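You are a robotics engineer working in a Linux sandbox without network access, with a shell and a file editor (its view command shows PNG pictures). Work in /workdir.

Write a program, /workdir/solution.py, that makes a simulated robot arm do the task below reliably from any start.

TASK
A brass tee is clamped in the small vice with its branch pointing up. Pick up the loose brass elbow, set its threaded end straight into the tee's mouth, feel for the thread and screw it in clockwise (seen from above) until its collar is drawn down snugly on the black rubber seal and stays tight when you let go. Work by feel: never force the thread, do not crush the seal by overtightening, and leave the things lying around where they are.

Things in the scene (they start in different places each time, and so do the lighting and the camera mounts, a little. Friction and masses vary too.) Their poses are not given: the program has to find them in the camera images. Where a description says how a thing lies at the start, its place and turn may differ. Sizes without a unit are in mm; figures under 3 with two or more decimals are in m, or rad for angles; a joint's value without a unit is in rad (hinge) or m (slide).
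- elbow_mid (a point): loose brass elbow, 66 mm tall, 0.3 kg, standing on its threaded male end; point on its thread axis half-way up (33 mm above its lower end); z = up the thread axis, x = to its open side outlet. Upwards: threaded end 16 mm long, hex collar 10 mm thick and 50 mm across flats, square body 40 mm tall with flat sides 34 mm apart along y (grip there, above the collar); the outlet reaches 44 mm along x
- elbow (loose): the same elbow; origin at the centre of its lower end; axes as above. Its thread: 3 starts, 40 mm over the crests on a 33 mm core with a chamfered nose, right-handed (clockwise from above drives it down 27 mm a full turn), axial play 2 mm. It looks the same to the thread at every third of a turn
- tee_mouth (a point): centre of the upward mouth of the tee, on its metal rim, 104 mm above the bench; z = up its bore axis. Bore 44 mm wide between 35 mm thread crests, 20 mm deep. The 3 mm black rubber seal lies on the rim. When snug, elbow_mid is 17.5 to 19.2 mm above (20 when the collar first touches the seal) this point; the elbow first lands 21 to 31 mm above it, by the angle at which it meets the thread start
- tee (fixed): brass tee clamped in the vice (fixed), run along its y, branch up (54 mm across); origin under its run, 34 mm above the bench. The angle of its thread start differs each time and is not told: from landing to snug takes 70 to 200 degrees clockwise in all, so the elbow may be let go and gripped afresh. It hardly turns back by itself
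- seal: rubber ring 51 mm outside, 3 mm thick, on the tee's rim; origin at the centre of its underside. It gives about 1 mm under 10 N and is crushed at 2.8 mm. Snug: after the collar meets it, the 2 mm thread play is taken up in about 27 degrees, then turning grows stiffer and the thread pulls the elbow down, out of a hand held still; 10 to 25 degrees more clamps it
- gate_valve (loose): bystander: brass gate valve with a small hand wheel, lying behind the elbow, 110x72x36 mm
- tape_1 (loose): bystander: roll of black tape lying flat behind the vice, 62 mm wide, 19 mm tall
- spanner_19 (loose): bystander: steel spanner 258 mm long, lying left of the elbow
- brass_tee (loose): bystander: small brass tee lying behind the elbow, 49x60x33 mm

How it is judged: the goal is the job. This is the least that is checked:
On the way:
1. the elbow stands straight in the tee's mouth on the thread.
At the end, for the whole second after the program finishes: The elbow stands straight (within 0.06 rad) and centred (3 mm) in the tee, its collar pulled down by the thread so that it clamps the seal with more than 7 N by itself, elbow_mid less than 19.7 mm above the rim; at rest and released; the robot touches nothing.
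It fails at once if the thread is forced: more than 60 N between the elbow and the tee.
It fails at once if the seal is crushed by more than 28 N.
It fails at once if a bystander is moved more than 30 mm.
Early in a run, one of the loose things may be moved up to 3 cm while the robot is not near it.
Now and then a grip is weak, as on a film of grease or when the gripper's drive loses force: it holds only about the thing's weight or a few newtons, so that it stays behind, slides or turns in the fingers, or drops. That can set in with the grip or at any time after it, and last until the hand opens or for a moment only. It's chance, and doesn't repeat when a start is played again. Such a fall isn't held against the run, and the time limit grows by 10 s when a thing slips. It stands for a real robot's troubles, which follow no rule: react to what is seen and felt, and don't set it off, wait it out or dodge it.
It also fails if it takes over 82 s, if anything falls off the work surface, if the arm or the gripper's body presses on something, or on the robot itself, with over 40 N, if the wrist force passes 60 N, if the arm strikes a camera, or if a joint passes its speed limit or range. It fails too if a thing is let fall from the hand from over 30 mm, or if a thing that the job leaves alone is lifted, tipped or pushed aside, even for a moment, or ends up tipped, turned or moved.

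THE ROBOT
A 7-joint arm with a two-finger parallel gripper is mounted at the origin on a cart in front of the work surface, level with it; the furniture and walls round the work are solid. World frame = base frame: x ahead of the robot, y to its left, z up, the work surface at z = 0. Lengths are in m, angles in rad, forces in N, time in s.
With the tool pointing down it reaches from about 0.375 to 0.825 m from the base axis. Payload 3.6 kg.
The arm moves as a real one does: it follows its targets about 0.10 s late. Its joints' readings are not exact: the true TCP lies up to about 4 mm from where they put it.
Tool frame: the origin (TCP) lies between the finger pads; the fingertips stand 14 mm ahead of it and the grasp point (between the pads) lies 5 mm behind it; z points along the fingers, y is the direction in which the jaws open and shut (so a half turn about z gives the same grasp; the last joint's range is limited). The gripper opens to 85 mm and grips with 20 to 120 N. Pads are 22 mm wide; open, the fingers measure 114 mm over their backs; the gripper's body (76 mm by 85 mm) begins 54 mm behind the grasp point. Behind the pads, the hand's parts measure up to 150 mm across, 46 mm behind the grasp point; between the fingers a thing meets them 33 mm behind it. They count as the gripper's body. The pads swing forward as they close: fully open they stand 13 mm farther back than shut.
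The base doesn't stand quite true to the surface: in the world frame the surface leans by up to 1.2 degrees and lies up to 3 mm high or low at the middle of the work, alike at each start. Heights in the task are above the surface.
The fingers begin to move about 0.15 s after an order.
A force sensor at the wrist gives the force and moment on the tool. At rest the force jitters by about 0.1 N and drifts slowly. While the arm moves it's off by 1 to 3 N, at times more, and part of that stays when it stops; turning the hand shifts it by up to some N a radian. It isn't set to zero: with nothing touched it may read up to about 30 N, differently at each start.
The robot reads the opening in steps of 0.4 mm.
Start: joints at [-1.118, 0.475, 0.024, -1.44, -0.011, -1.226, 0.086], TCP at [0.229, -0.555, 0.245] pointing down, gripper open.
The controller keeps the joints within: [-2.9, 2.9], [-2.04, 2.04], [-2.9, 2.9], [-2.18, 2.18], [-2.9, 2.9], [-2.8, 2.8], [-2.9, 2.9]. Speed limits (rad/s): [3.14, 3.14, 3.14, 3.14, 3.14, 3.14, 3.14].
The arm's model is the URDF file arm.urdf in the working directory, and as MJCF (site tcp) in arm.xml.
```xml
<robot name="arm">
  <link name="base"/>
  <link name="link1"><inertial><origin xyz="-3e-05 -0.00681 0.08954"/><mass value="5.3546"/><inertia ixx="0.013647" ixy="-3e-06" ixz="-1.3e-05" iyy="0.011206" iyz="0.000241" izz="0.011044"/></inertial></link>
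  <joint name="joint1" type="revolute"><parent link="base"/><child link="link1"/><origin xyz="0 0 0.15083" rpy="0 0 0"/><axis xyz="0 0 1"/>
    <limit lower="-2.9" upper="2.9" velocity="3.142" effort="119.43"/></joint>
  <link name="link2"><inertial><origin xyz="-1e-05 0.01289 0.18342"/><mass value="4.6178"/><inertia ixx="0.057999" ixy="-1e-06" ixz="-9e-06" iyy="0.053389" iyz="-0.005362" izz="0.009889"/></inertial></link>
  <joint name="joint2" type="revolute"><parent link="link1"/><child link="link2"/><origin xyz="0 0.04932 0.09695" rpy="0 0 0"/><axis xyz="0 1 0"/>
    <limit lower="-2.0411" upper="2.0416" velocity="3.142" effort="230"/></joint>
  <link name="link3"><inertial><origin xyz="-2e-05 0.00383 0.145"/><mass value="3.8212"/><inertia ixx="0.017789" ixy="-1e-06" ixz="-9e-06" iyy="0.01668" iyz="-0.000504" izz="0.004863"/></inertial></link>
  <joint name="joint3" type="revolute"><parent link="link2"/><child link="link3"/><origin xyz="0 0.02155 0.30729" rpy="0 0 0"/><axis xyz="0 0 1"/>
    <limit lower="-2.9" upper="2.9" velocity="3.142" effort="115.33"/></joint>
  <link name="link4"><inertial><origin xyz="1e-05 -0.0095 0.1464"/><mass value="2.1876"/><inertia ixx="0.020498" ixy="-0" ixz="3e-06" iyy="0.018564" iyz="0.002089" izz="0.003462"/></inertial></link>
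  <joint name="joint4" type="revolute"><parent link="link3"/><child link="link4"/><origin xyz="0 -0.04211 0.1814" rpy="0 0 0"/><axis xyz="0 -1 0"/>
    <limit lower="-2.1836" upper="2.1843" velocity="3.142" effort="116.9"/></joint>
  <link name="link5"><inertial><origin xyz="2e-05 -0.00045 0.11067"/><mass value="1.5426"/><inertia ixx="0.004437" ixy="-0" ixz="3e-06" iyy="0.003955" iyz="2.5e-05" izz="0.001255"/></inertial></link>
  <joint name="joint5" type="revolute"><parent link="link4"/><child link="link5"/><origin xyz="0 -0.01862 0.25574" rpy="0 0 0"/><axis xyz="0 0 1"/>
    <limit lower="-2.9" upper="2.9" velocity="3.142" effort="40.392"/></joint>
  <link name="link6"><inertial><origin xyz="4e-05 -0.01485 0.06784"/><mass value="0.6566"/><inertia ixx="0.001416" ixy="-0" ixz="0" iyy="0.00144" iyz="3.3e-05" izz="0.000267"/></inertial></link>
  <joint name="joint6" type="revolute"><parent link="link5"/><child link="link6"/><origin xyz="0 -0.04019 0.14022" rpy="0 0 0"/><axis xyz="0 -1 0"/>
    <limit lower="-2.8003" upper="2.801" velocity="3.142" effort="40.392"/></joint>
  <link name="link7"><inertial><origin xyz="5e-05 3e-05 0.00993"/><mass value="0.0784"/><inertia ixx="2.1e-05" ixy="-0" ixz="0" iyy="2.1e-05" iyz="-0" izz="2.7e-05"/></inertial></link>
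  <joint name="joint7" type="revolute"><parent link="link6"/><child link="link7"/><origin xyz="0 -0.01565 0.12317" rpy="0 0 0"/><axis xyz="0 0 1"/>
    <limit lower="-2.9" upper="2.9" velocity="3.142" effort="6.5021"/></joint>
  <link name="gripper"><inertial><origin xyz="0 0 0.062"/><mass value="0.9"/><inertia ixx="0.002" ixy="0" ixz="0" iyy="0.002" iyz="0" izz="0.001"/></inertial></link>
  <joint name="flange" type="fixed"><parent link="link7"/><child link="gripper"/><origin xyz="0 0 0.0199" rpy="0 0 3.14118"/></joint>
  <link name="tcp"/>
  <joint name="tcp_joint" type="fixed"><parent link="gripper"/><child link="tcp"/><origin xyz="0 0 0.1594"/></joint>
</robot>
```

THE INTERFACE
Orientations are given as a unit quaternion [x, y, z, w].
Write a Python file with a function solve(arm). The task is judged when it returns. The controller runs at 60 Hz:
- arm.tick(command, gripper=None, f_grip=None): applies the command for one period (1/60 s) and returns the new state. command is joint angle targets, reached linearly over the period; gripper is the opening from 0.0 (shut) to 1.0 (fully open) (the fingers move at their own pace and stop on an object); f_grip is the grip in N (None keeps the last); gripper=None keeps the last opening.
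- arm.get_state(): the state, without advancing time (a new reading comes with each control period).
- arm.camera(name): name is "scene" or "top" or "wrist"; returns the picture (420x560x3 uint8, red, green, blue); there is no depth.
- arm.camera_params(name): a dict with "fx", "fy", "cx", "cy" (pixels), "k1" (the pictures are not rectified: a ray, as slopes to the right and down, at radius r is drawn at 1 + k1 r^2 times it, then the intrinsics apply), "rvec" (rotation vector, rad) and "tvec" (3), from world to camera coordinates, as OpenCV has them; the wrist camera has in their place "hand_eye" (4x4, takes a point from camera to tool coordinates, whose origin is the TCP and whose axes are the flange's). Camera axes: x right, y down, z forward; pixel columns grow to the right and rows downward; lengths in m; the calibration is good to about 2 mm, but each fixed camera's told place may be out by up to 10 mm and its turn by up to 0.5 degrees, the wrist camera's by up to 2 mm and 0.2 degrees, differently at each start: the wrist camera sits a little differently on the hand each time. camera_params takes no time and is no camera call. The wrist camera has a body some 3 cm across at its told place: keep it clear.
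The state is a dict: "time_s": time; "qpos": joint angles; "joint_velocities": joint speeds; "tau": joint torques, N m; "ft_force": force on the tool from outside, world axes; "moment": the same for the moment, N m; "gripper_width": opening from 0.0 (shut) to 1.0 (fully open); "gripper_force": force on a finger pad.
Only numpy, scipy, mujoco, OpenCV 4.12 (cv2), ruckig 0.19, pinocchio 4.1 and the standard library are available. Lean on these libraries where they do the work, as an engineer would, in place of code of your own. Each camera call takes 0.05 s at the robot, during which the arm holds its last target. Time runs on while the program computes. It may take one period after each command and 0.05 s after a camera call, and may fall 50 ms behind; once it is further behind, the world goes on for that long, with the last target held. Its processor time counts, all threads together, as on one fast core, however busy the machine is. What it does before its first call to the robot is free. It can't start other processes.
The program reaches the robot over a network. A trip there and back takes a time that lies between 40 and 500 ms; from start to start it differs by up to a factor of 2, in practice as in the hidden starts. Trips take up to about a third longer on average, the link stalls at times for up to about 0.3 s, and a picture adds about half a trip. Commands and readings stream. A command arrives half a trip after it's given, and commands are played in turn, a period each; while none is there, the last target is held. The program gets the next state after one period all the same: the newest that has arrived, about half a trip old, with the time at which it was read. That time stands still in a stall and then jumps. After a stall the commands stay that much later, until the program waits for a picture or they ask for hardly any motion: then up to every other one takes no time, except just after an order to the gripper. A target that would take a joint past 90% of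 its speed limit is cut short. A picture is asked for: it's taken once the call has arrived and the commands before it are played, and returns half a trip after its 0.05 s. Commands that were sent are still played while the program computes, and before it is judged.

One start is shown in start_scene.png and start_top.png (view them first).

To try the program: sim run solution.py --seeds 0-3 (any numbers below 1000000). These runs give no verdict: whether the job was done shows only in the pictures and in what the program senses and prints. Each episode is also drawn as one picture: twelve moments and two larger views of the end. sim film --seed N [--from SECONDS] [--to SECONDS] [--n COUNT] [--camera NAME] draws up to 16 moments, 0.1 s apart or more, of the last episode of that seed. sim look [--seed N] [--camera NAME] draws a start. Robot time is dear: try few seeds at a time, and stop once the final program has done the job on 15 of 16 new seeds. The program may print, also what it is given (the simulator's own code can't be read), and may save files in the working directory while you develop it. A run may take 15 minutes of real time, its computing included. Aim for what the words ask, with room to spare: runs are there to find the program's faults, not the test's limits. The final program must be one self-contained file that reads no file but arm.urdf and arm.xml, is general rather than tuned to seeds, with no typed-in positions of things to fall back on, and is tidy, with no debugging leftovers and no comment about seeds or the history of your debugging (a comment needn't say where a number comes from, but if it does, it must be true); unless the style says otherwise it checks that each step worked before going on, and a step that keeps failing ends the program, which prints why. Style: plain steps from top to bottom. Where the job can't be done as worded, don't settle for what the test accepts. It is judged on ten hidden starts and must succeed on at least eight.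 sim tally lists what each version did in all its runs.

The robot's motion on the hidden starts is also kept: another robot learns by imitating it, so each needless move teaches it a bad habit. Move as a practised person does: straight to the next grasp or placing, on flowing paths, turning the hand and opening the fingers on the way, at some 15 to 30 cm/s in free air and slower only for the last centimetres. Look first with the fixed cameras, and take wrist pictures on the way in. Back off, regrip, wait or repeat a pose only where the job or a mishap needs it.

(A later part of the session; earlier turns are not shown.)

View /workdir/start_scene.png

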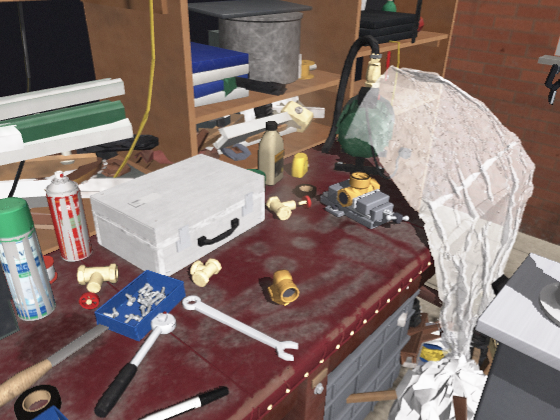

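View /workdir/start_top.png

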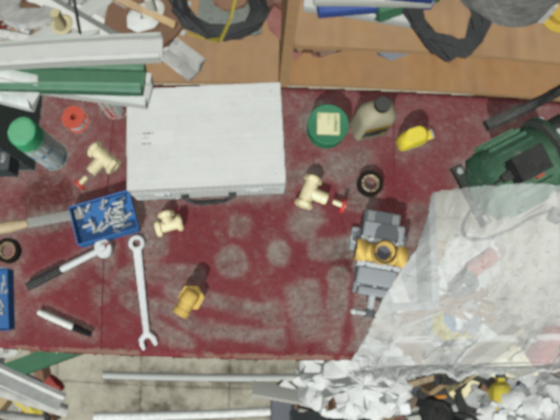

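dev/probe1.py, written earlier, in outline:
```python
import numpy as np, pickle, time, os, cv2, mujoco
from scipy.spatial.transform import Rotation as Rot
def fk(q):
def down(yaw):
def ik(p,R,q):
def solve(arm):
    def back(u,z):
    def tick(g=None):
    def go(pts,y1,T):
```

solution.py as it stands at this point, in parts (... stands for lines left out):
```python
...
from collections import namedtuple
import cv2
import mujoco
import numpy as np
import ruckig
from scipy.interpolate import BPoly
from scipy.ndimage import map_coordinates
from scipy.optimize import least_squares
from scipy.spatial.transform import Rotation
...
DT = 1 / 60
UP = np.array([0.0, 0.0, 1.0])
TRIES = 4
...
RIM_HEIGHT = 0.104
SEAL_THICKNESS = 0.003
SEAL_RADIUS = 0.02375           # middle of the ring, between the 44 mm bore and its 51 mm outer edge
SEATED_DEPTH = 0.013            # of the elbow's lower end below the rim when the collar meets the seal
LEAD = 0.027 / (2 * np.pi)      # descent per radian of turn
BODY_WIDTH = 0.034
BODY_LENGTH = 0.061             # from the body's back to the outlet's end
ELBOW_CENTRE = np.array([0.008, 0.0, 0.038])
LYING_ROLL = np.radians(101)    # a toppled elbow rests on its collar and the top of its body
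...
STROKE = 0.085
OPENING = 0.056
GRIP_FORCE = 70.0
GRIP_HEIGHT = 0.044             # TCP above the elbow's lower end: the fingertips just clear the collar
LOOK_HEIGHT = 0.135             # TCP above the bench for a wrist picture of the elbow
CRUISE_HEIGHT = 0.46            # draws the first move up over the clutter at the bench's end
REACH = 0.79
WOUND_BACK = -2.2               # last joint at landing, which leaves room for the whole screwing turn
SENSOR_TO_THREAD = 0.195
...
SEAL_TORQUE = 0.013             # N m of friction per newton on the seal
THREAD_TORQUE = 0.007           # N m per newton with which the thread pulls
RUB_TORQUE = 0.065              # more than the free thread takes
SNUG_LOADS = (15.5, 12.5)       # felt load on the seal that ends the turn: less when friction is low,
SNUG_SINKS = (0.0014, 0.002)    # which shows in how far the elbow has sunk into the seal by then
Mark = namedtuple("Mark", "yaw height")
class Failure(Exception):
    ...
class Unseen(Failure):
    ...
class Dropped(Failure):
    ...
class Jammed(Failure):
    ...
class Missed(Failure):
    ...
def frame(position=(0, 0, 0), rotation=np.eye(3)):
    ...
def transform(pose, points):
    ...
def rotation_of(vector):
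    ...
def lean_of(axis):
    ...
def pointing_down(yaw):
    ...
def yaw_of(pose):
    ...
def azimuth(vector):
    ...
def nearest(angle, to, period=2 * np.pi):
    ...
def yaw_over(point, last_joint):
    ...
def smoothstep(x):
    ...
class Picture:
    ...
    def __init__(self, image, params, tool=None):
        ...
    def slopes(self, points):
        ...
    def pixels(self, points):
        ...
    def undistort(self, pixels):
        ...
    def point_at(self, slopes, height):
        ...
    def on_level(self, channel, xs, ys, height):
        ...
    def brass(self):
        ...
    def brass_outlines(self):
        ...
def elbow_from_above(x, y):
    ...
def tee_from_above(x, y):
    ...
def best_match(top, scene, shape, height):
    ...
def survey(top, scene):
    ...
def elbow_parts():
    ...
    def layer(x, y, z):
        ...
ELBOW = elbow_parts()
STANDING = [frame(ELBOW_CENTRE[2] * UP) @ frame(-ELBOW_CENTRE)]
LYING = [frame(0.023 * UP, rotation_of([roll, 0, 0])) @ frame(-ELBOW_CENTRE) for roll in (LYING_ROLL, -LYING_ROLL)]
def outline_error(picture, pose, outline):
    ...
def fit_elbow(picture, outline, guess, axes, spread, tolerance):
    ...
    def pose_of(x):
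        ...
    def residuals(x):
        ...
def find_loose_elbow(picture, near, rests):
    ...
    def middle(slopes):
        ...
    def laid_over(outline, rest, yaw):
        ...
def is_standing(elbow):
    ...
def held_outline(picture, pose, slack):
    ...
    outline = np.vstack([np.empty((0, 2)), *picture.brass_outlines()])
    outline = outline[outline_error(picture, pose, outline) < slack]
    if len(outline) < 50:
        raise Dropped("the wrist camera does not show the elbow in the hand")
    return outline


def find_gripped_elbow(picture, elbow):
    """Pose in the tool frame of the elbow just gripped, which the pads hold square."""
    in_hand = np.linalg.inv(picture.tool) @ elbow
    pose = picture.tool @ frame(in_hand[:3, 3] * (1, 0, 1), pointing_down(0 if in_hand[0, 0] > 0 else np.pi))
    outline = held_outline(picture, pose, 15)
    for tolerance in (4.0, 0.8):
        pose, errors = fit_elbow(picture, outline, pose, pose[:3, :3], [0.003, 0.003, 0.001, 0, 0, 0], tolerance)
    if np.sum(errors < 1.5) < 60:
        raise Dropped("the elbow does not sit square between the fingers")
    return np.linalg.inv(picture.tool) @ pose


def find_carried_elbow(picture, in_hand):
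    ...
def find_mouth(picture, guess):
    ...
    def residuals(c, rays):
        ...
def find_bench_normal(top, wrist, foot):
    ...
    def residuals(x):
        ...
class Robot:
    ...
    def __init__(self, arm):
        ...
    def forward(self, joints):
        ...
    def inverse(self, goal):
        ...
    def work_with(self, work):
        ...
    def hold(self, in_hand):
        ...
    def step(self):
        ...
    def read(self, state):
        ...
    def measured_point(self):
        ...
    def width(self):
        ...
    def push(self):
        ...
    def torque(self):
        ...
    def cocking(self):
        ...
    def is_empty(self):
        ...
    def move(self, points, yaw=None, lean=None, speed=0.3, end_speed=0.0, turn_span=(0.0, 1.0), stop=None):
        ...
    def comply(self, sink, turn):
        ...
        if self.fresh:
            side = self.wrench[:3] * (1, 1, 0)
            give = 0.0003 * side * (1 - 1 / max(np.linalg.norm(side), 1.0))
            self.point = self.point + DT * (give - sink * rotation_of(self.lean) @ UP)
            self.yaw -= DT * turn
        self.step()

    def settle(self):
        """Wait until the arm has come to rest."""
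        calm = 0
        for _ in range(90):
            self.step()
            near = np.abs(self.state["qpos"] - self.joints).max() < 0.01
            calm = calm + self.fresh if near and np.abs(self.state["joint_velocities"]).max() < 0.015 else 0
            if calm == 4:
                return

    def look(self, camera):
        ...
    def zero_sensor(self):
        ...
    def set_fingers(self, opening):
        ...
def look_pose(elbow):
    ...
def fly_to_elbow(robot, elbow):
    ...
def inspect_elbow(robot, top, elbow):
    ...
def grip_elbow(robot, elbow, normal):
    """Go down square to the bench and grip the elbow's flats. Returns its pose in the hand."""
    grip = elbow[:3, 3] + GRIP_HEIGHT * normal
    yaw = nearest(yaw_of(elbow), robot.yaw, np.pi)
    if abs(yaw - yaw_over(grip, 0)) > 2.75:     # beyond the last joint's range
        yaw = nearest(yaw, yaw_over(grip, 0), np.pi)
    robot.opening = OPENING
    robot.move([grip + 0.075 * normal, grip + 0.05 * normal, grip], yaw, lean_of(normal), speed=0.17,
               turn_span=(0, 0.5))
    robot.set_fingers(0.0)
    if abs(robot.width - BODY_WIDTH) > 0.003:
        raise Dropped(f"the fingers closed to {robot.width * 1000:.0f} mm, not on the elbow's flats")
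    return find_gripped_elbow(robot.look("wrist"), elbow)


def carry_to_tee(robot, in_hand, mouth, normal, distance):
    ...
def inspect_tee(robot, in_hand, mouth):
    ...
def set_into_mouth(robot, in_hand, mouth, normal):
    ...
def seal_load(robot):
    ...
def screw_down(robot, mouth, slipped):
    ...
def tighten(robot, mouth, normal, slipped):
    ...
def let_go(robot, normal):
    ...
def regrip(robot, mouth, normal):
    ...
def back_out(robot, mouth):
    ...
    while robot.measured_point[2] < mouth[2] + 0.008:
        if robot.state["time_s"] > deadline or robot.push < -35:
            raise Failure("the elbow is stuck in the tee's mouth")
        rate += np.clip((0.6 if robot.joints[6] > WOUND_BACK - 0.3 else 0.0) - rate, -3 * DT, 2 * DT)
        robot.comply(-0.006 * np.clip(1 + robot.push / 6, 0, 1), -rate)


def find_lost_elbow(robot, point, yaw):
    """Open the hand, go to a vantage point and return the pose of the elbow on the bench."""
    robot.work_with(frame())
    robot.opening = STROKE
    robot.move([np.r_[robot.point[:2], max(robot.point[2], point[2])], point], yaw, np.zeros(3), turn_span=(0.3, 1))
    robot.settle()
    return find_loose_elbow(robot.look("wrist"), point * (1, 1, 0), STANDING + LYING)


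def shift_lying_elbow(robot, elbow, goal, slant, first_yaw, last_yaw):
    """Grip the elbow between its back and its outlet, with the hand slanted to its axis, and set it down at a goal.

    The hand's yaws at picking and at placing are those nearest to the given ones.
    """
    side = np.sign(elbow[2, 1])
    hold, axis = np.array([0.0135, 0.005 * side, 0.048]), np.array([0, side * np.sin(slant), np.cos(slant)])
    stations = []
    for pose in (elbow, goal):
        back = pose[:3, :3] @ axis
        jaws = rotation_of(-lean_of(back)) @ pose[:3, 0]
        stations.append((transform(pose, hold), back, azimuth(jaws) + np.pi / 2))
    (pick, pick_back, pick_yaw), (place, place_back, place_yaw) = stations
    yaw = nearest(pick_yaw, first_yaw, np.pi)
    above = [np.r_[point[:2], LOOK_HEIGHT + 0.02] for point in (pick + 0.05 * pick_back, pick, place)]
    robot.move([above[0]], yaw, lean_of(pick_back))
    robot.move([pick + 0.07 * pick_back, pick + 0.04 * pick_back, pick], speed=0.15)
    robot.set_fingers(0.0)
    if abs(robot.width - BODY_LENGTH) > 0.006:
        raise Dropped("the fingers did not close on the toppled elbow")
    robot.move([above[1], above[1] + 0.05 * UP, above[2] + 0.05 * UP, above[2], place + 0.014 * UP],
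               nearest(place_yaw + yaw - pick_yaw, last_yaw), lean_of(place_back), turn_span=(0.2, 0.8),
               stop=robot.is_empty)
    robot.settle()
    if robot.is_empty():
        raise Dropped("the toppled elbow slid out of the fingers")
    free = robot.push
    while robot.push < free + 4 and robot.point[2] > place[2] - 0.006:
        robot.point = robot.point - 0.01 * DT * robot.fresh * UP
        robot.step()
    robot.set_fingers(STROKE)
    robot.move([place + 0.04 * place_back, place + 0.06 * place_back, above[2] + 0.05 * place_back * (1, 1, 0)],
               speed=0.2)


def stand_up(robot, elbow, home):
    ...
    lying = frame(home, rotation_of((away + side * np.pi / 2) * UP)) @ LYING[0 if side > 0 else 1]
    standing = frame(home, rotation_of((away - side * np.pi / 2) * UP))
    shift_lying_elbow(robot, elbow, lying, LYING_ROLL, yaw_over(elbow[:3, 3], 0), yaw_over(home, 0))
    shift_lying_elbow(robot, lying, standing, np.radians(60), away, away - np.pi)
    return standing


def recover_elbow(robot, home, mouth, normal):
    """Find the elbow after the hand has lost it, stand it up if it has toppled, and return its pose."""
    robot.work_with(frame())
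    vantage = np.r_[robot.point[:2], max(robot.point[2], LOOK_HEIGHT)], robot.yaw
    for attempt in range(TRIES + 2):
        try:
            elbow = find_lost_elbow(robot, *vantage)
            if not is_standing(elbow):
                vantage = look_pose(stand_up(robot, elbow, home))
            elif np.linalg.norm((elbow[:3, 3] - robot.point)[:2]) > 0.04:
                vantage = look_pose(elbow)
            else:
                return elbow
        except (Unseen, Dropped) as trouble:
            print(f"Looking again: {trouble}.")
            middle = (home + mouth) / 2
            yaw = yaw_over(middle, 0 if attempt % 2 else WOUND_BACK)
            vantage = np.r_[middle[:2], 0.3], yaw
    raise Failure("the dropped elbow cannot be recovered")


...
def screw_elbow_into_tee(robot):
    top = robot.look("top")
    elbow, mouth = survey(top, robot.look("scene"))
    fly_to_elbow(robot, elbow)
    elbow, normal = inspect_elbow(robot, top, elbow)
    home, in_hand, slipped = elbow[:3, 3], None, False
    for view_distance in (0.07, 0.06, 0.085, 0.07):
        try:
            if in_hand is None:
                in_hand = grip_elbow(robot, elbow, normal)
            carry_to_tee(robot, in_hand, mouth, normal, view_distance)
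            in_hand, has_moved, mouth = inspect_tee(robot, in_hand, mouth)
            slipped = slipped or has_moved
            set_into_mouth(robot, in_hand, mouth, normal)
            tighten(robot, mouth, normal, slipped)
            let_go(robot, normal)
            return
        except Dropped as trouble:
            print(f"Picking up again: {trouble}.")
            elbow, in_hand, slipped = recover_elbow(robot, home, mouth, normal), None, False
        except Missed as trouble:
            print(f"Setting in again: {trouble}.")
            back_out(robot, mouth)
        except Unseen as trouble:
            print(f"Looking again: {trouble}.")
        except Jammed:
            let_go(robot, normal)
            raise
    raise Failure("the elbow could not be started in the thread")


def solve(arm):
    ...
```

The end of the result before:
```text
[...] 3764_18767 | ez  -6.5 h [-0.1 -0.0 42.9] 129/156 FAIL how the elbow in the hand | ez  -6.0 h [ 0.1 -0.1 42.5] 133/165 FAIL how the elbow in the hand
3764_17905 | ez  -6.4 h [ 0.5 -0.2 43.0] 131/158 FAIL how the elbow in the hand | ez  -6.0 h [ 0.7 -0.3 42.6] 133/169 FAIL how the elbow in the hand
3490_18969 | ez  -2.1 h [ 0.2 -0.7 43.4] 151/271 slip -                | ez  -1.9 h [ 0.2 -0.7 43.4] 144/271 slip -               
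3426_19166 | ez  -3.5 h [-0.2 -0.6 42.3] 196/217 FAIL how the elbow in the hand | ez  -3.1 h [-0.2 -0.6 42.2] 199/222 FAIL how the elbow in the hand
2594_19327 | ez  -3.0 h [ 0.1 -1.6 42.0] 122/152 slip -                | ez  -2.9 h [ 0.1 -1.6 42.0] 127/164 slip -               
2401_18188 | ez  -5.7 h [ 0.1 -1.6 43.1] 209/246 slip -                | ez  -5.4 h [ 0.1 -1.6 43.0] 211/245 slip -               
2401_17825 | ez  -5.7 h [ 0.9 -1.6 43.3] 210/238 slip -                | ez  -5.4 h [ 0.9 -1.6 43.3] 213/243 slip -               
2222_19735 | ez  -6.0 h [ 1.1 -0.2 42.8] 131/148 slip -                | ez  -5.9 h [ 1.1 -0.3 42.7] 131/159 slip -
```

```bash
cd /workdir && cat > dev/chk4.py <<'E'
import sys,pickle,glob;sys.path[:0]=[".","dev"];sys.dont_write_bytecode=True
import v_before as A, v_new2 as B
from v_new2 import *
np.set_printoptions(precision=1,suppress=True,linewidth=160)
m=mujoco.MjModel.from_xml_path("arm.xml");d=mujoco.MjData(m)
def F(q):
    d.qpos[:]=q;mujoco.mj_kinematics(m,d);return frame(d.site_xpos[0],d.site_xmat[0].reshape(3,3))
ims=[]
for tag in ("5259_18764","5259_17898"):
    log,pics=pickle.load(open(f"data/r_{tag}.pkl","rb"))
    P=[Picture(im,pa,F(st["qpos"]) if n=="wrist" else None) for n,im,pa,st in pics]
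    e,mo=survey(P[0],P[1]);e=find_loose_elbow(P[2],e[:3,3],STANDING);h=find_gripped_elbow(P[3],e);p=P[3]
    print(tag,"from first picture",(np.linalg.inv(p.tool)@e)[:3,3]*1e3,"fit",h[:3,3]*1e3)
    im=cv2.resize(p.image[180:420,230:430].astype(np.uint8),None,fx=4,fy=4,interpolation=cv2.INTER_CUBIC)[...,::-1].copy()
    for part in ELBOW:
        px=(p.pixels(transform(p.tool@h,part))-(230,180)+.5)*4
        cv2.polylines(im,[cv2.convexHull(px.astype(np.int32))],True,(0,255,0),1)
    ims.append(im)
cv2.imwrite("dev/z.png",np.hstack(ims))
for f in sorted(glob.glob("data/r_*")):
    log,pics=pickle.load(open(f,"rb"))
    for i,(n,im,pa,st) in enumerate(pics):
        if i>3 and st["gripper_width"]>.8:
            o=f"{f[7:17]} {i}"
            for S in (A,B):
                T=F(st["qpos"])
                try:
                    e=S.find_loose_elbow(S.Picture(im,pa,T),T[:3,3]*(1,1,0),S.STANDING+S.LYING);o+=f" | {e[:3,3]*1e3} {e[:3,2]*10}"
                except S.Failure: o+=" | unseen"
            print(o)
E
python dev/chk4.py
```

View /workdir/dev/z.png

```text
5259_18764 from first picture [-1.2  0.3 43.8] fit [-4.8 -1.6 44.1]
5259_17898 from first picture [ 0.9 -0.5 43.9] fit [ 1.  -1.5 42.7]
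3426_19166 4 | [396.7 304.4  -2.6] [-0.  0. 10.] | [396.7 304.4  -2.6] [-0.  0. 10.]
3426_19166 5 | [397.7 303.8  -2.6] [ 0.  0. 10.] | [397.7 303.8  -2.4] [ 0.  0. 10.]
3426_19166 7 | [396.  297.6  -2.8] [-0.  0. 10.] | [396.  297.6  -2.7] [-0.  0. 10.]
3764_17905 4 | [473.3 337.2  27.9] [ 0.4 -9.7 -2.2] | [473.2 337.3  28.3] [ 0.4 -9.8 -2.2]
Traceback (most recent call last):
  File "/workdir/dev/chk4.py", line 28, in <module>
    e=S.find_loose_elbow(S.Picture(im,pa,T),T[:3,3]*(1,1,0),S.STANDING+S.LYING);o+=f" | {e[:3,3]*1e3} {e[:3,2]*10}"
                         ~~~~~~~~~^^^^^^^^^
  File "/workdir/dev/v_before.py", line 139, in __init__
    self.to_camera = np.linalg.inv(tool @ params["hand_eye"])
                                          ~~~~~~^^^^^^^^^^^^
KeyError: 'hand_eye'
```

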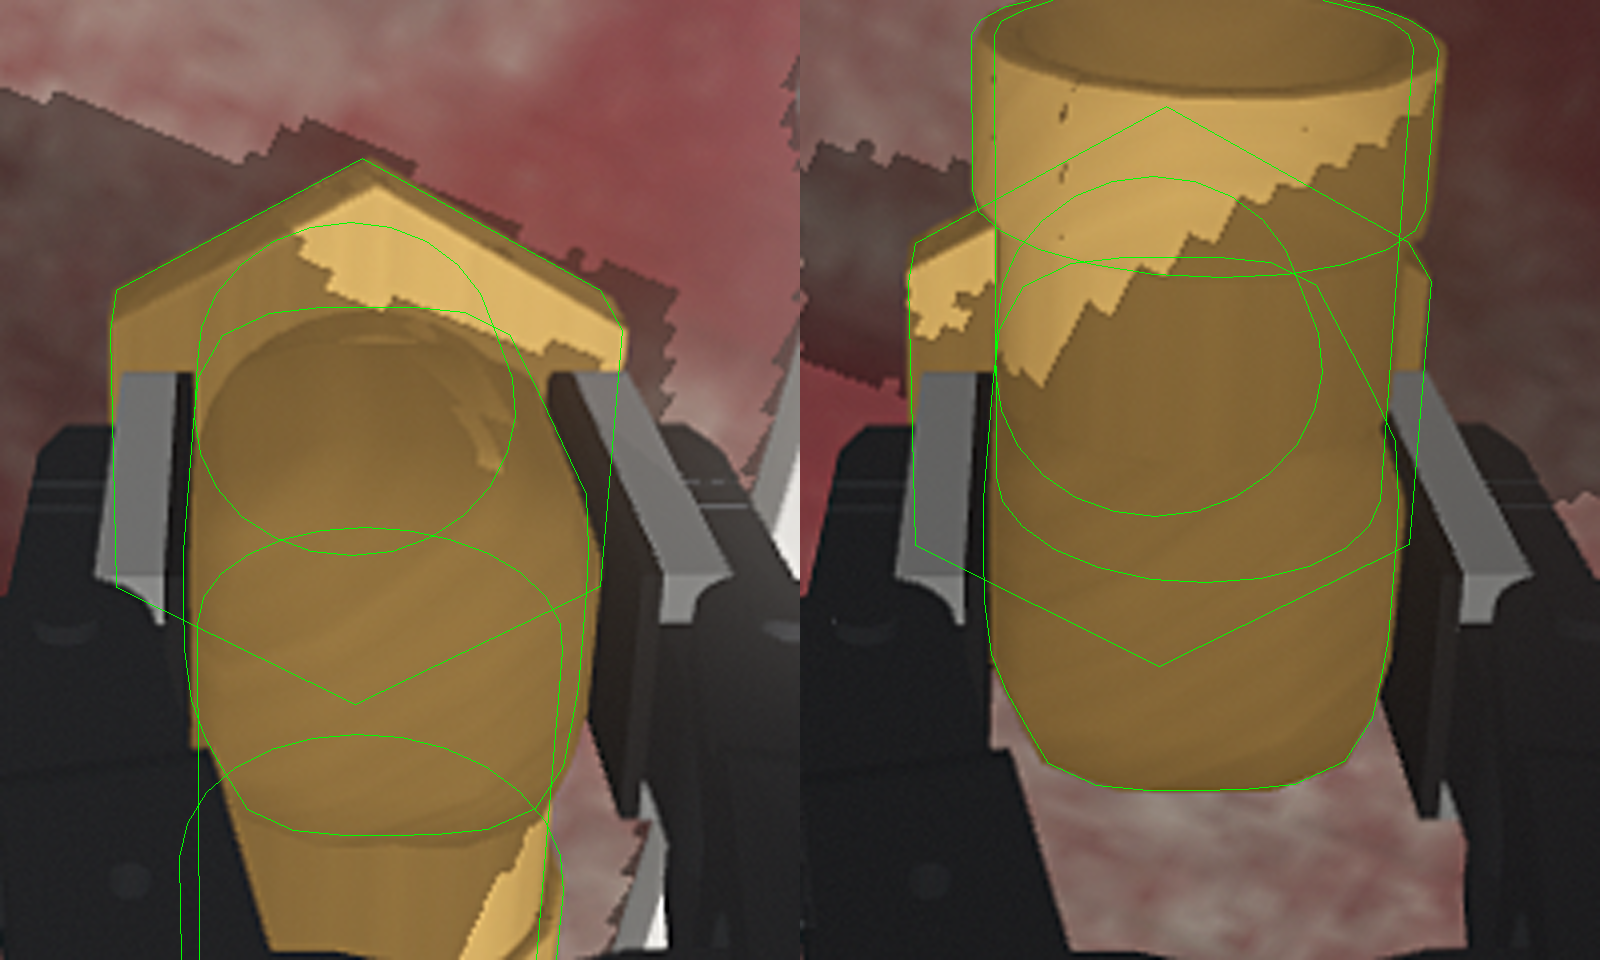

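```bash
cd /workdir && sed -i 's/if i>3 and st/if i>3 and n=="wrist" and st/' dev/chk4.py && python dev/chk4.py; diff solution.py dev/v_new2.py
```

```text
5259_18764 from first picture [-1.2  0.3 43.8] fit [-4.8 -1.6 44.1]
5259_17898 from first picture [ 0.9 -0.5 43.9] fit [ 1.  -1.5 42.7]
3426_19166 4 | [396.7 304.4  -2.6] [-0.  0. 10.] | [396.7 304.4  -2.6] [-0.  0. 10.]
3426_19166 5 | [397.7 303.8  -2.6] [ 0.  0. 10.] | [397.7 303.8  -2.4] [ 0.  0. 10.]
3426_19166 7 | [396.  297.6  -2.8] [-0.  0. 10.] | [396.  297.6  -2.7] [-0.  0. 10.]
3764_17905 4 | [473.3 337.2  27.9] [ 0.4 -9.7 -2.2] | [473.2 337.3  28.3] [ 0.4 -9.8 -2.2]
3764_18767 4 | [480.3 313.6  28.8] [ 2.4 -9.4 -2.2] | [480.3 313.6  29.2] [ 2.4 -9.4 -2.2]
3764_18767 5 | [467.3 407.7  -5.9] [ 0.  0. 10.] | [467.4 407.8  -5.6] [-0.  0. 10.]
5259_17898 4 | [487.6 245.7  27.8] [ 2.  -9.6 -1.8] | [487.6 245.7  28.1] [ 2.  -9.6 -1.8]
5259_18764 4 | [471.9 443.1  25.2] [-9.2  3.2 -2.2] | [471.9 443.1  25.3] [-9.2  3.2 -2.2]
5259_18764 5 | [511.2 440.8  -7.4] [ 0.  0. 10.] | [511.2 440.9  -6.9] [ 0.  0. 10.]
6536_17905 4 | [594.1 260.6  29. ] [ 8.   5.6 -2.4] | [594.1 260.6  29.3] [ 7.9  5.5 -2.5]
7360_19581 4 | [506.3 210.6  27.4] [-5.2 -8.3 -1.9] | [506.4 210.6  28. ] [-5.2 -8.3 -2. ]
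7360_19581 5 | [525.  363.8  -6.2] [ 0.  0. 10.] | [525.  363.8  -6. ] [ 0.  0. 10.]
7879_19578 4 | unseen | unseen
7879_19578 5 | [576.1 152.4  24.4] [ 0.1  9.8 -2. ] | [575.7 152.3  26.1] [ 0.1  9.8 -2.1]
7879_19578 6 | [521.4 249.6  -3. ] [ 0.  0. 10.] | [521.4 249.6  -3. ] [ 0.  0. 10.]
8047_17908 4 | unseen | unseen
8047_18849 4 | [535.5 270.9  -4.8] [ 0.  0. 10.] | [535.5 270.9  -4.6] [ 0.  0. 10.]
8047_18849 5 | [536.1 270.5  -3.9] [ 0.  0. 10.] | [536.1 270.5  -4. ] [ 0.  0. 10.]
171c171
<         _, green, blue = cv2.split(self.image)
---
>         red, green, blue = cv2.split(self.image)
173,175c173,176
<         yellow = cv2.resize(0.85 * green + glare - blue, None, fx=3, fy=3) > 23
<         hidden = cv2.dilate(cv2.inRange(self.image, (0, 0, 0), (54, 54, 54)), np.ones((5, 5)))
<         hidden[[0, -1]], hidden[:, [0, -1]] = 255, 255
---
>         least = np.clip(0.22 * green, 8, 23)    # shadow dims the yellow
>         yellow = cv2.resize(0.85 * green + glare - blue - least, None, fx=3, fy=3) > 0
>         hidden = cv2.dilate(((red < 55) & (abs(red - blue) < 7)).astype(np.uint8), np.ones((5, 5)))
>         hidden[[0, -1]], hidden[:, [0, -1]] = 1, 1
```

```bash
cd /workdir && cp dev/v_new2.py solution.py && sim run solution.py --seeds 109 2>&1 | grep -v drawn; sim run solution.py --seeds 200-207 2>&1
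```

```text
seed 109: ran (23.17 s, 0.33 s of it while the program computed)
  peaks (forces smoothed over 0.04 s; joint_speed as a share of its limit): {'wrist_N': 7.37, 'joint_speed': 0.29}
  printed:
    Snug at 0.27 N m after 150 degrees, the last 34 of them sinking 1.4 mm into the seal; the elbow's end is 14.5 mm below the rim.
    Done.
1 run
seed 200: ran (21.49 s, 0.6 s of it while the program computed)
  peaks (forces smoothed over 0.04 s; joint_speed as a share of its limit): {'wrist_N': 9.53, 'joint_speed': 0.24}
  printed:
    Snug at 0.27 N m after 104 degrees, the last 36 of them sinking 1.3 mm into the seal; the elbow's end is 14.7 mm below the rim.
    Done.
seed 201: ran (24.31 s, 0.55 s of it while the program computed)
  peaks (forces smoothed over 0.04 s; joint_speed as a share of its limit): {'wrist_N': 7.4, 'joint_speed': 0.26}
  printed:
    Snug at 0.28 N m after 186 degrees, the last 37 of them sinking 1.4 mm into the seal; the elbow's end is 14.3 mm below the rim.
    Done.
seed 202: ran (22.87 s, 0.59 s of it while the program computed)
  peaks (forces smoothed over 0.04 s; joint_speed as a share of its limit): {'wrist_N': 8.79, 'joint_speed': 0.4}
  printed:
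    Snug at 0.28 N m after 177 degrees, the last 35 of them sinking 1.3 mm into the seal; the elbow's end is 13.9 mm below the rim.
    Done.
seed 203: ran (22.79 s, 1.31 s of it while the program computed)
  peaks (forces smoothed over 0.04 s; joint_speed as a share of its limit): {'wrist_N': 5.45, 'joint_speed': 0.15}
  printed:
    Picking up again: the elbow does not sit square between the fingers.
    Picking up again: the elbow does not sit square between the fingers.
    Picking up again: the elbow does not sit square between the fingers.
    Picking up again: the elbow does not sit square between the fingers.
    Stopped: the elbow could not be started in the thread.
seed 204: ran (22.76 s, 0.42 s of it while the program computed)
  peaks (forces smoothed over 0.04 s; joint_speed as a share of its limit): {'wrist_N': 9.48, 'joint_speed': 0.64}
  printed:
    Snug at 0.25 N m after 158 degrees, the last 39 of them sinking 1.6 mm into the seal; the elbow's end is 14.5 mm below the rim.
    Done.
seed 205: ran (22.22 s, 0.91 s of it while the program computed)
  peaks (forces smoothed over 0.04 s; joint_speed as a share of its limit): {'wrist_N': 8.52, 'joint_speed': 0.64}
  printed:
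    Snug at 0.26 N m after 107 degrees, the last 37 of them sinking 1.5 mm into the seal; the elbow's end is 14.3 mm below the rim.
    Done.
seed 206: ran (21.96 s, 0.71 s of it while the program computed)
  peaks (forces smoothed over 0.04 s; joint_speed as a share of its limit): {'wrist_N': 10.8, 'joint_speed': 0.43}
  printed:
    Snug at 0.27 N m after 109 degrees, the last 35 of them sinking 1.2 mm into the seal; the elbow's end is 14.8 mm below the rim.
    Done.
seed 207: ran (22.37 s, 0.56 s of it while the program computed)
  peaks (forces smoothed over 0.04 s; joint_speed as a share of its limit): {'wrist_N': 11.64, 'joint_speed': 0.33}
  printed:
    Snug at 0.27 N m after 94 degrees, the last 36 of them sinking 1.3 mm into the seal; the elbow's end is 15.0 mm below the rim.
    Done.
seed 200 drawn, picture: /workdir/pics/film_76_200.png
seed 201 drawn, picture: /workdir/pics/film_76_201.png
seed 202 drawn, picture: /workdir/pics/film_76_202.png
seed 203 drawn, picture: /workdir/pics/film_76_203.png
seed 204 drawn, picture: /workdir/pics/film_76_204.png
seed 205 drawn, picture: /workdir/pics/film_76_205.png
seed 206 drawn, picture: /workdir/pics/film_76_206.png
seed 207 drawn, picture: /workdir/pics/film_76_207.png
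8 run
```

```bash
cd /workdir && cat > dev/one.py <<'E'
import sys;sys.path[:0]=["/workdir","/workdir/dev"];sys.dont_write_bytecode=True
import solution as S, rec
def stop(*a): raise S.Failure("cut short")
S.recover_elbow=stop
def solve(arm): rec.solve(arm)
E
sim run dev/one.py --seeds 203 | tee dev/o.txt; T=$(grep -o 'tag .*' dev/o.txt | cut -c5-); cat > dev/chk5.py <<'E'
import sys,pickle,glob,importlib;sys.path[:0]=[".","dev"];sys.dont_write_bytecode=True
import numpy as np,mujoco,cv2
np.set_printoptions(precision=1,suppress=True,linewidth=160)
m=mujoco.MjModel.from_xml_path("arm.xml");d=mujoco.MjData(m)
log,pics=pickle.load(open(sorted(glob.glob(f"data/r_{sys.argv[1]}*"))[-1],"rb"));ims=[]
for name in sys.argv[2:]:
    S=importlib.import_module(name)
    def F(q):
        d.qpos[:]=q;mujoco.mj_kinematics(m,d);return S.frame(d.site_xpos[0],d.site_xmat[0].reshape(3,3))
    P=[S.Picture(im,pa,F(st["qpos"]) if n=="wrist" else None) for n,im,pa,st in pics]
    e,mo=S.survey(P[0],P[1]);e=S.find_loose_elbow(P[2],e[:3,3],S.STANDING);p=P[3]
    h=np.linalg.inv(p.tool)@e
    try: h=S.find_gripped_elbow(p,e);print(name,h[:3,3]*1e3)
    except S.Failure as x: print(name,x)
    im=cv2.resize(p.image[180:420,230:430].astype(np.uint8),None,fx=4,fy=4,interpolation=cv2.INTER_CUBIC)[...,::-1].copy()
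    for part in S.ELBOW[1:3]:
        px=(p.pixels(S.transform(p.tool@h,part))-(230,180)+.5)*4
        cv2.polylines(im,[cv2.convexHull(px.astype(np.int32))],True,(0,255,0),1)
    for o in p.brass_outlines():
        for u in (o*(1+p.k1*(o**2).sum(1,keepdims=True))*p.focal+p.centre-(230,180)+.5)*4: cv2.circle(im,tuple(u.astype(int).tolist()),2,(255,0,0),-1)
    ims.append(im)
cv2.imwrite("dev/z.png",np.hstack(ims))
E
python dev/chk5.py $T v_before v_new2
```

View /workdir/dev/z.png

```text
seed 203: ran (10.15 s, 0.8 s of it while the program computed)
  peaks (forces smoothed over 0.04 s; joint_speed as a share of its limit): {'wrist_N': 5.71, 'joint_speed': 0.15}
  printed:
    Picking up again: the elbow does not sit square between the fingers.
    Stopped: cut short.
    tag 2291_20632
seed 203 drawn, picture: /workdir/pics/film_77_203.png
1 run
v_before the elbow does not sit square between the fingers
v_new2 the elbow does not sit square between the fingers
```

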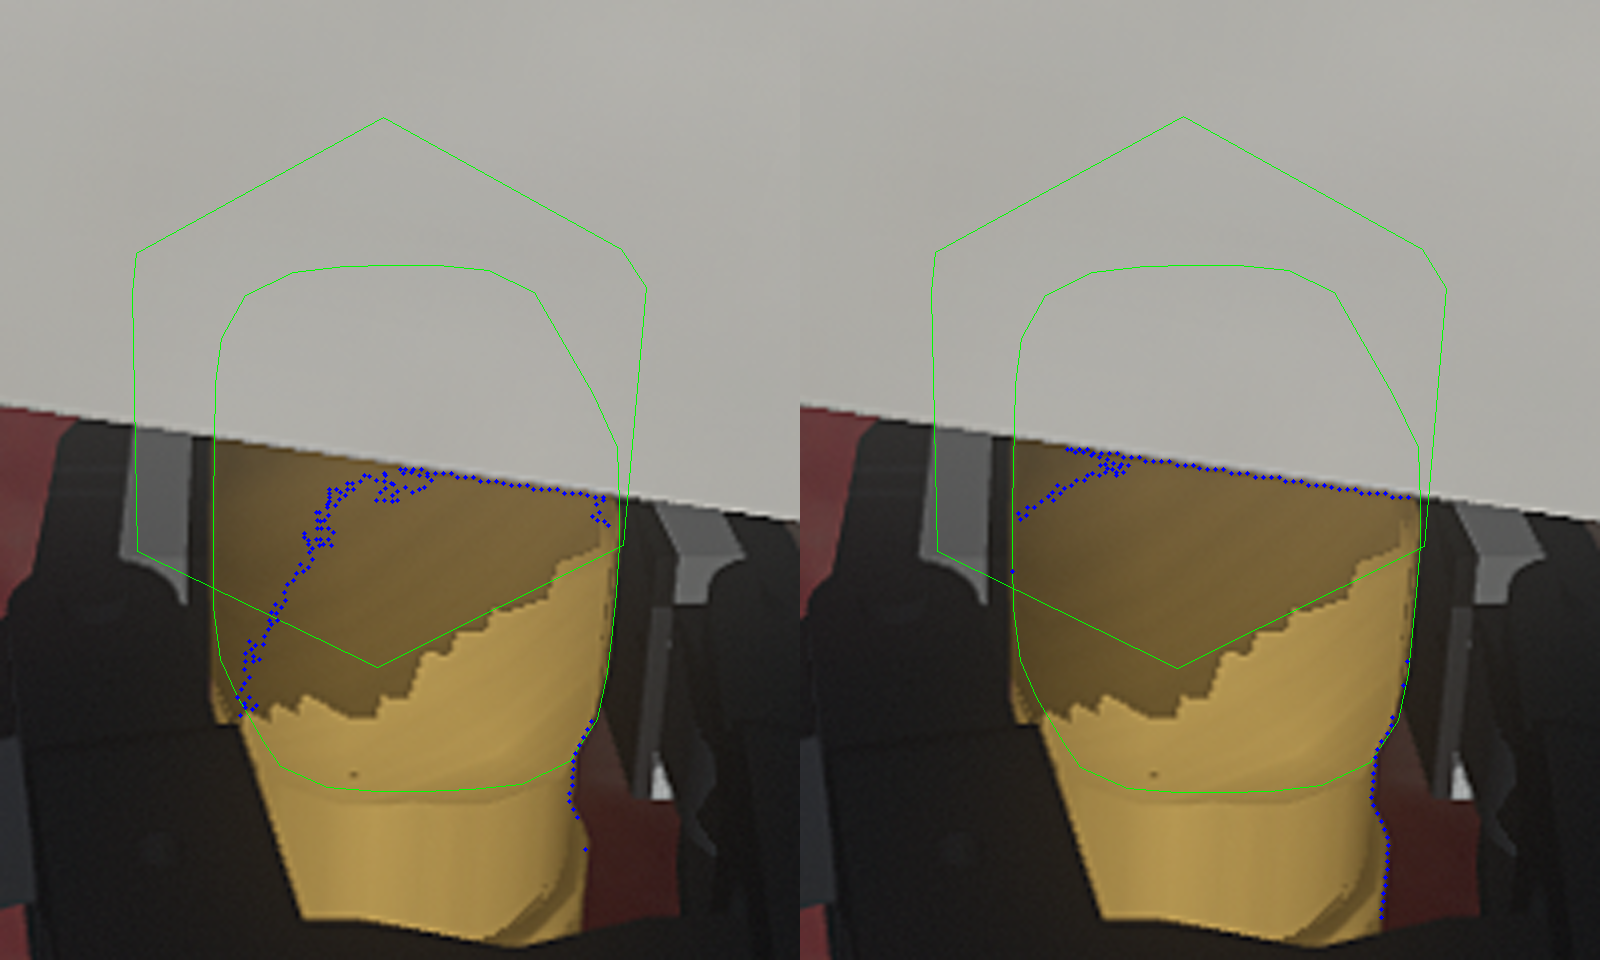

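View /workdir/pics/film_76_203.png

```bash
cd /workdir && python - <<'E'
import pickle,glob,cv2,numpy as np,sys
sys.path.insert(0,"dev");sys.dont_write_bytecode=True
from probe1 import fk
np.set_printoptions(precision=3,suppress=True)
log,pics=pickle.load(open(glob.glob("data/r_2291*")[0],"rb"))
T=[p[1][...,::-1] for p in pics[:4]]
cv2.imwrite("dev/w.png",cv2.resize(np.vstack([np.hstack(T[:2]),np.hstack(T[2:])]),None,fx=1.4,fy=1.4))
print(pics[3][2]["hand_eye"])
for p in pics[2:]:
    P,R=fk(p[3]["qpos"]);print(P,np.degrees(np.arctan2(R[1,0],R[0,0])),"cam",P+R@np.array(p[2]["hand_eye"])[:3,3],p[3]["ft_force"],p[3]["qpos"])
E
```

View /workdir/dev/w.png

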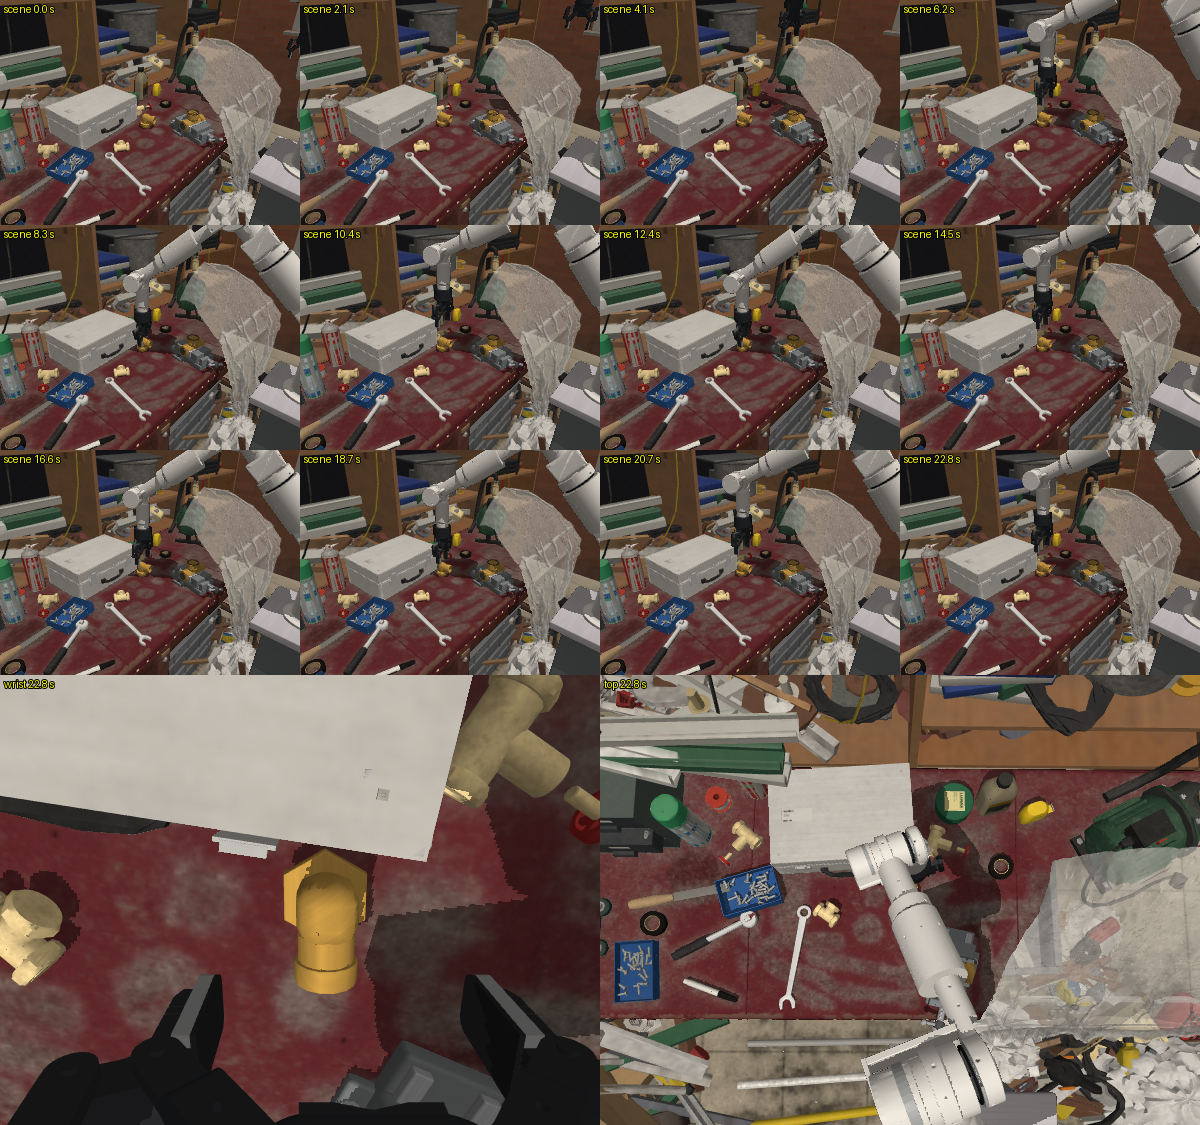

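```text
[[-0.    -0.953 -0.303  0.077]
 [ 1.    -0.     0.    -0.015]
 [-0.    -0.303  0.953 -0.129]
 [ 0.     0.     0.     1.   ]]
[0.613 0.203 0.135] 14.812692425968264 cam [0.684 0.238 0.264] [-5.01  15.682  5.413] [ 0.375  0.656  0.027 -1.433 -0.019 -1.052  0.147]
[0.642 0.195 0.039] 13.53815410386874 cam [0.714 0.23  0.168] [-5.252 15.699 10.519] [ 0.353  0.812  0.026 -1.416 -0.041 -0.921  0.161]
```

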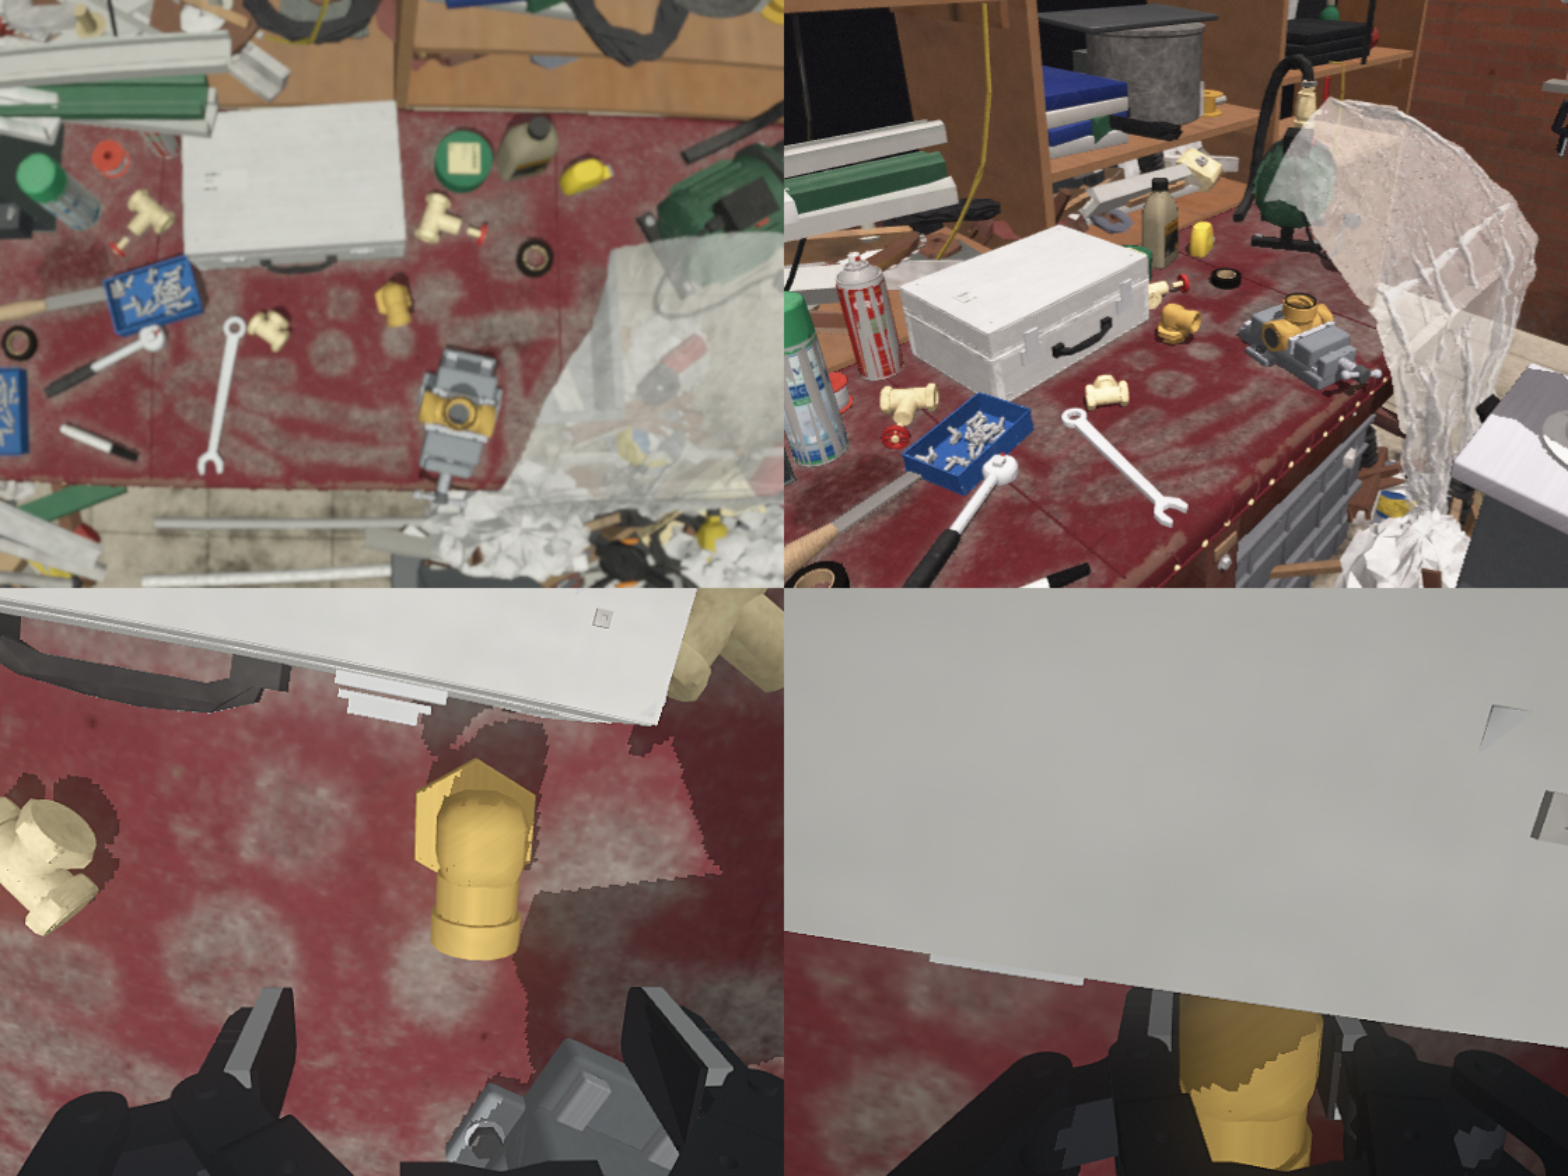

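```bash
cd /workdir && python - <<'E'
s=open("solution.py").read()
def rep(a,b):
    global s
    assert s.count(a)==1,a
    s=s.replace(a,b)
rep('''def find_gripped_elbow(picture, elbow):
    """Pose in the tool frame of the elbow just gripped, which the pads hold square."""
    in_hand = np.linalg.inv(picture.tool) @ elbow
    pose = picture.tool @ frame(in_hand[:3, 3] * (1, 0, 1), pointing_down(0 if in_hand[0, 0] > 0 else np.pi))
''','''def find_gripped_elbow(picture, guess):
    """Pose in the tool frame of the elbow just gripped, which the pads hold square."""
    pose = picture.tool @ frame(guess[:3, 3] * (1, 0, 1), pointing_down(0 if guess[0, 0] > 0 else np.pi))
''')
rep('''        raise Dropped("the elbow does not sit square between the fingers")''',
    '''        raise Dropped("the wrist camera does not show the elbow square between the fingers")''')
rep('''    return find_gripped_elbow(robot.look("wrist"), elbow)
''','''    guess = np.linalg.inv(robot.tool) @ elbow
    try:
        return find_gripped_elbow(robot.look("wrist"), guess)
    except Dropped as trouble:      # a tall thing next to the elbow can block the view from so low down
        print(f"Looking again: {trouble}.")
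    robot.move([np.r_[grip[:2], LOOK_HEIGHT]], stop=robot.is_empty)
    robot.settle()
    return find_gripped_elbow(robot.look("wrist"), guess)
''')
rep('''    def settle(self):
''','''    def touch_down(self, lowest):
        """Sink slowly until something bears the load, but not below a height."""
        free = self.push
        while self.push < free + 4 and self.point[2] > lowest:
            self.point = self.point - 0.01 * DT * self.fresh * UP
            self.step()

    def settle(self):
''')
rep('''    free = robot.push
    while robot.push < free + 4 and robot.point[2] > place[2] - 0.006:
        robot.point = robot.point - 0.01 * DT * robot.fresh * UP
        robot.step()
''','''    robot.touch_down(place[2] - 0.006)
''')
rep('''def find_lost_elbow(robot, point, yaw):''','''def put_back(robot, elbow, normal):
    """Set the held elbow down where it was picked up, allowing for its having slid down in the fingers."""
    grip = elbow[:3, 3] + GRIP_HEIGHT * normal
    robot.move([np.r_[grip[:2], robot.point[2]], grip + 0.03 * normal], look_pose(elbow)[1], lean_of(normal),
               turn_span=(0, 0.7), stop=robot.is_empty)
    robot.settle()
    if not robot.is_empty():
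        robot.touch_down(grip[2] - 0.005)
        robot.set_fingers(OPENING)


def find_lost_elbow(robot, point, yaw):''')
rep('''def recover_elbow(robot, home, mouth, normal):
    """Find the elbow after the hand has lost it, stand it up if it has toppled, and return its pose."""
    robot.work_with(frame())
''','''def recover_elbow(robot, elbow, mouth, normal):
    """Find the elbow after the grip on it has failed, stand it up if it has toppled, and return its pose."""
    home = elbow[:3, 3]
    robot.work_with(frame())
    if not robot.is_empty() and robot.point[2] > home[2] + GRIP_HEIGHT + 0.015:
        put_back(robot, elbow, normal)
''')
rep('''    home, in_hand, slipped = elbow[:3, 3], None, False
''','''    in_hand, slipped = None, False
''')
rep("recover_elbow(robot, home, mouth, normal), None","recover_elbow(robot, elbow, mouth, normal), None")
open("solution.py","w").write(s)
E
grep -n "home" solution.py; awk 'length>120' solution.py; cat dev/f_drop.py
```

```text
836:def stand_up(robot, elbow, home):
838:    away, side = azimuth(home) + np.pi / 2, np.sign(elbow[2, 1])
839:    lying = frame(home, rotation_of((away + side * np.pi / 2) * UP)) @ LYING[0 if side > 0 else 1]
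840:    standing = frame(home, rotation_of((away - side * np.pi / 2) * UP))
841:    shift_lying_elbow(robot, elbow, lying, LYING_ROLL, yaw_over(elbow[:3, 3], 0), yaw_over(home, 0))
848:    home = elbow[:3, 3]
850:    if not robot.is_empty() and robot.point[2] > home[2] + GRIP_HEIGHT + 0.015:
857:                vantage = look_pose(stand_up(robot, elbow, home))
864:            middle = (home + mouth) / 2
import sys;sys.path[:0]=["/workdir","/workdir/dev"]
import rec,solution,numpy as np
class W(rec.W):
    n=None;done=False
    def tick(s,q,gripper=None,f_grip=None):
        if s.n is None and s.log and s.log[-1][2]["gripper_force"]>50: s.n=0
        if s.n is not None:
            s.n+=1
            if T<s.n<T+12: gripper=37/85
        return super().tick(q,gripper,f_grip)
T=int(np.random.default_rng().integers(85,100))
def solve(arm): rec.solve(arm,W)
```

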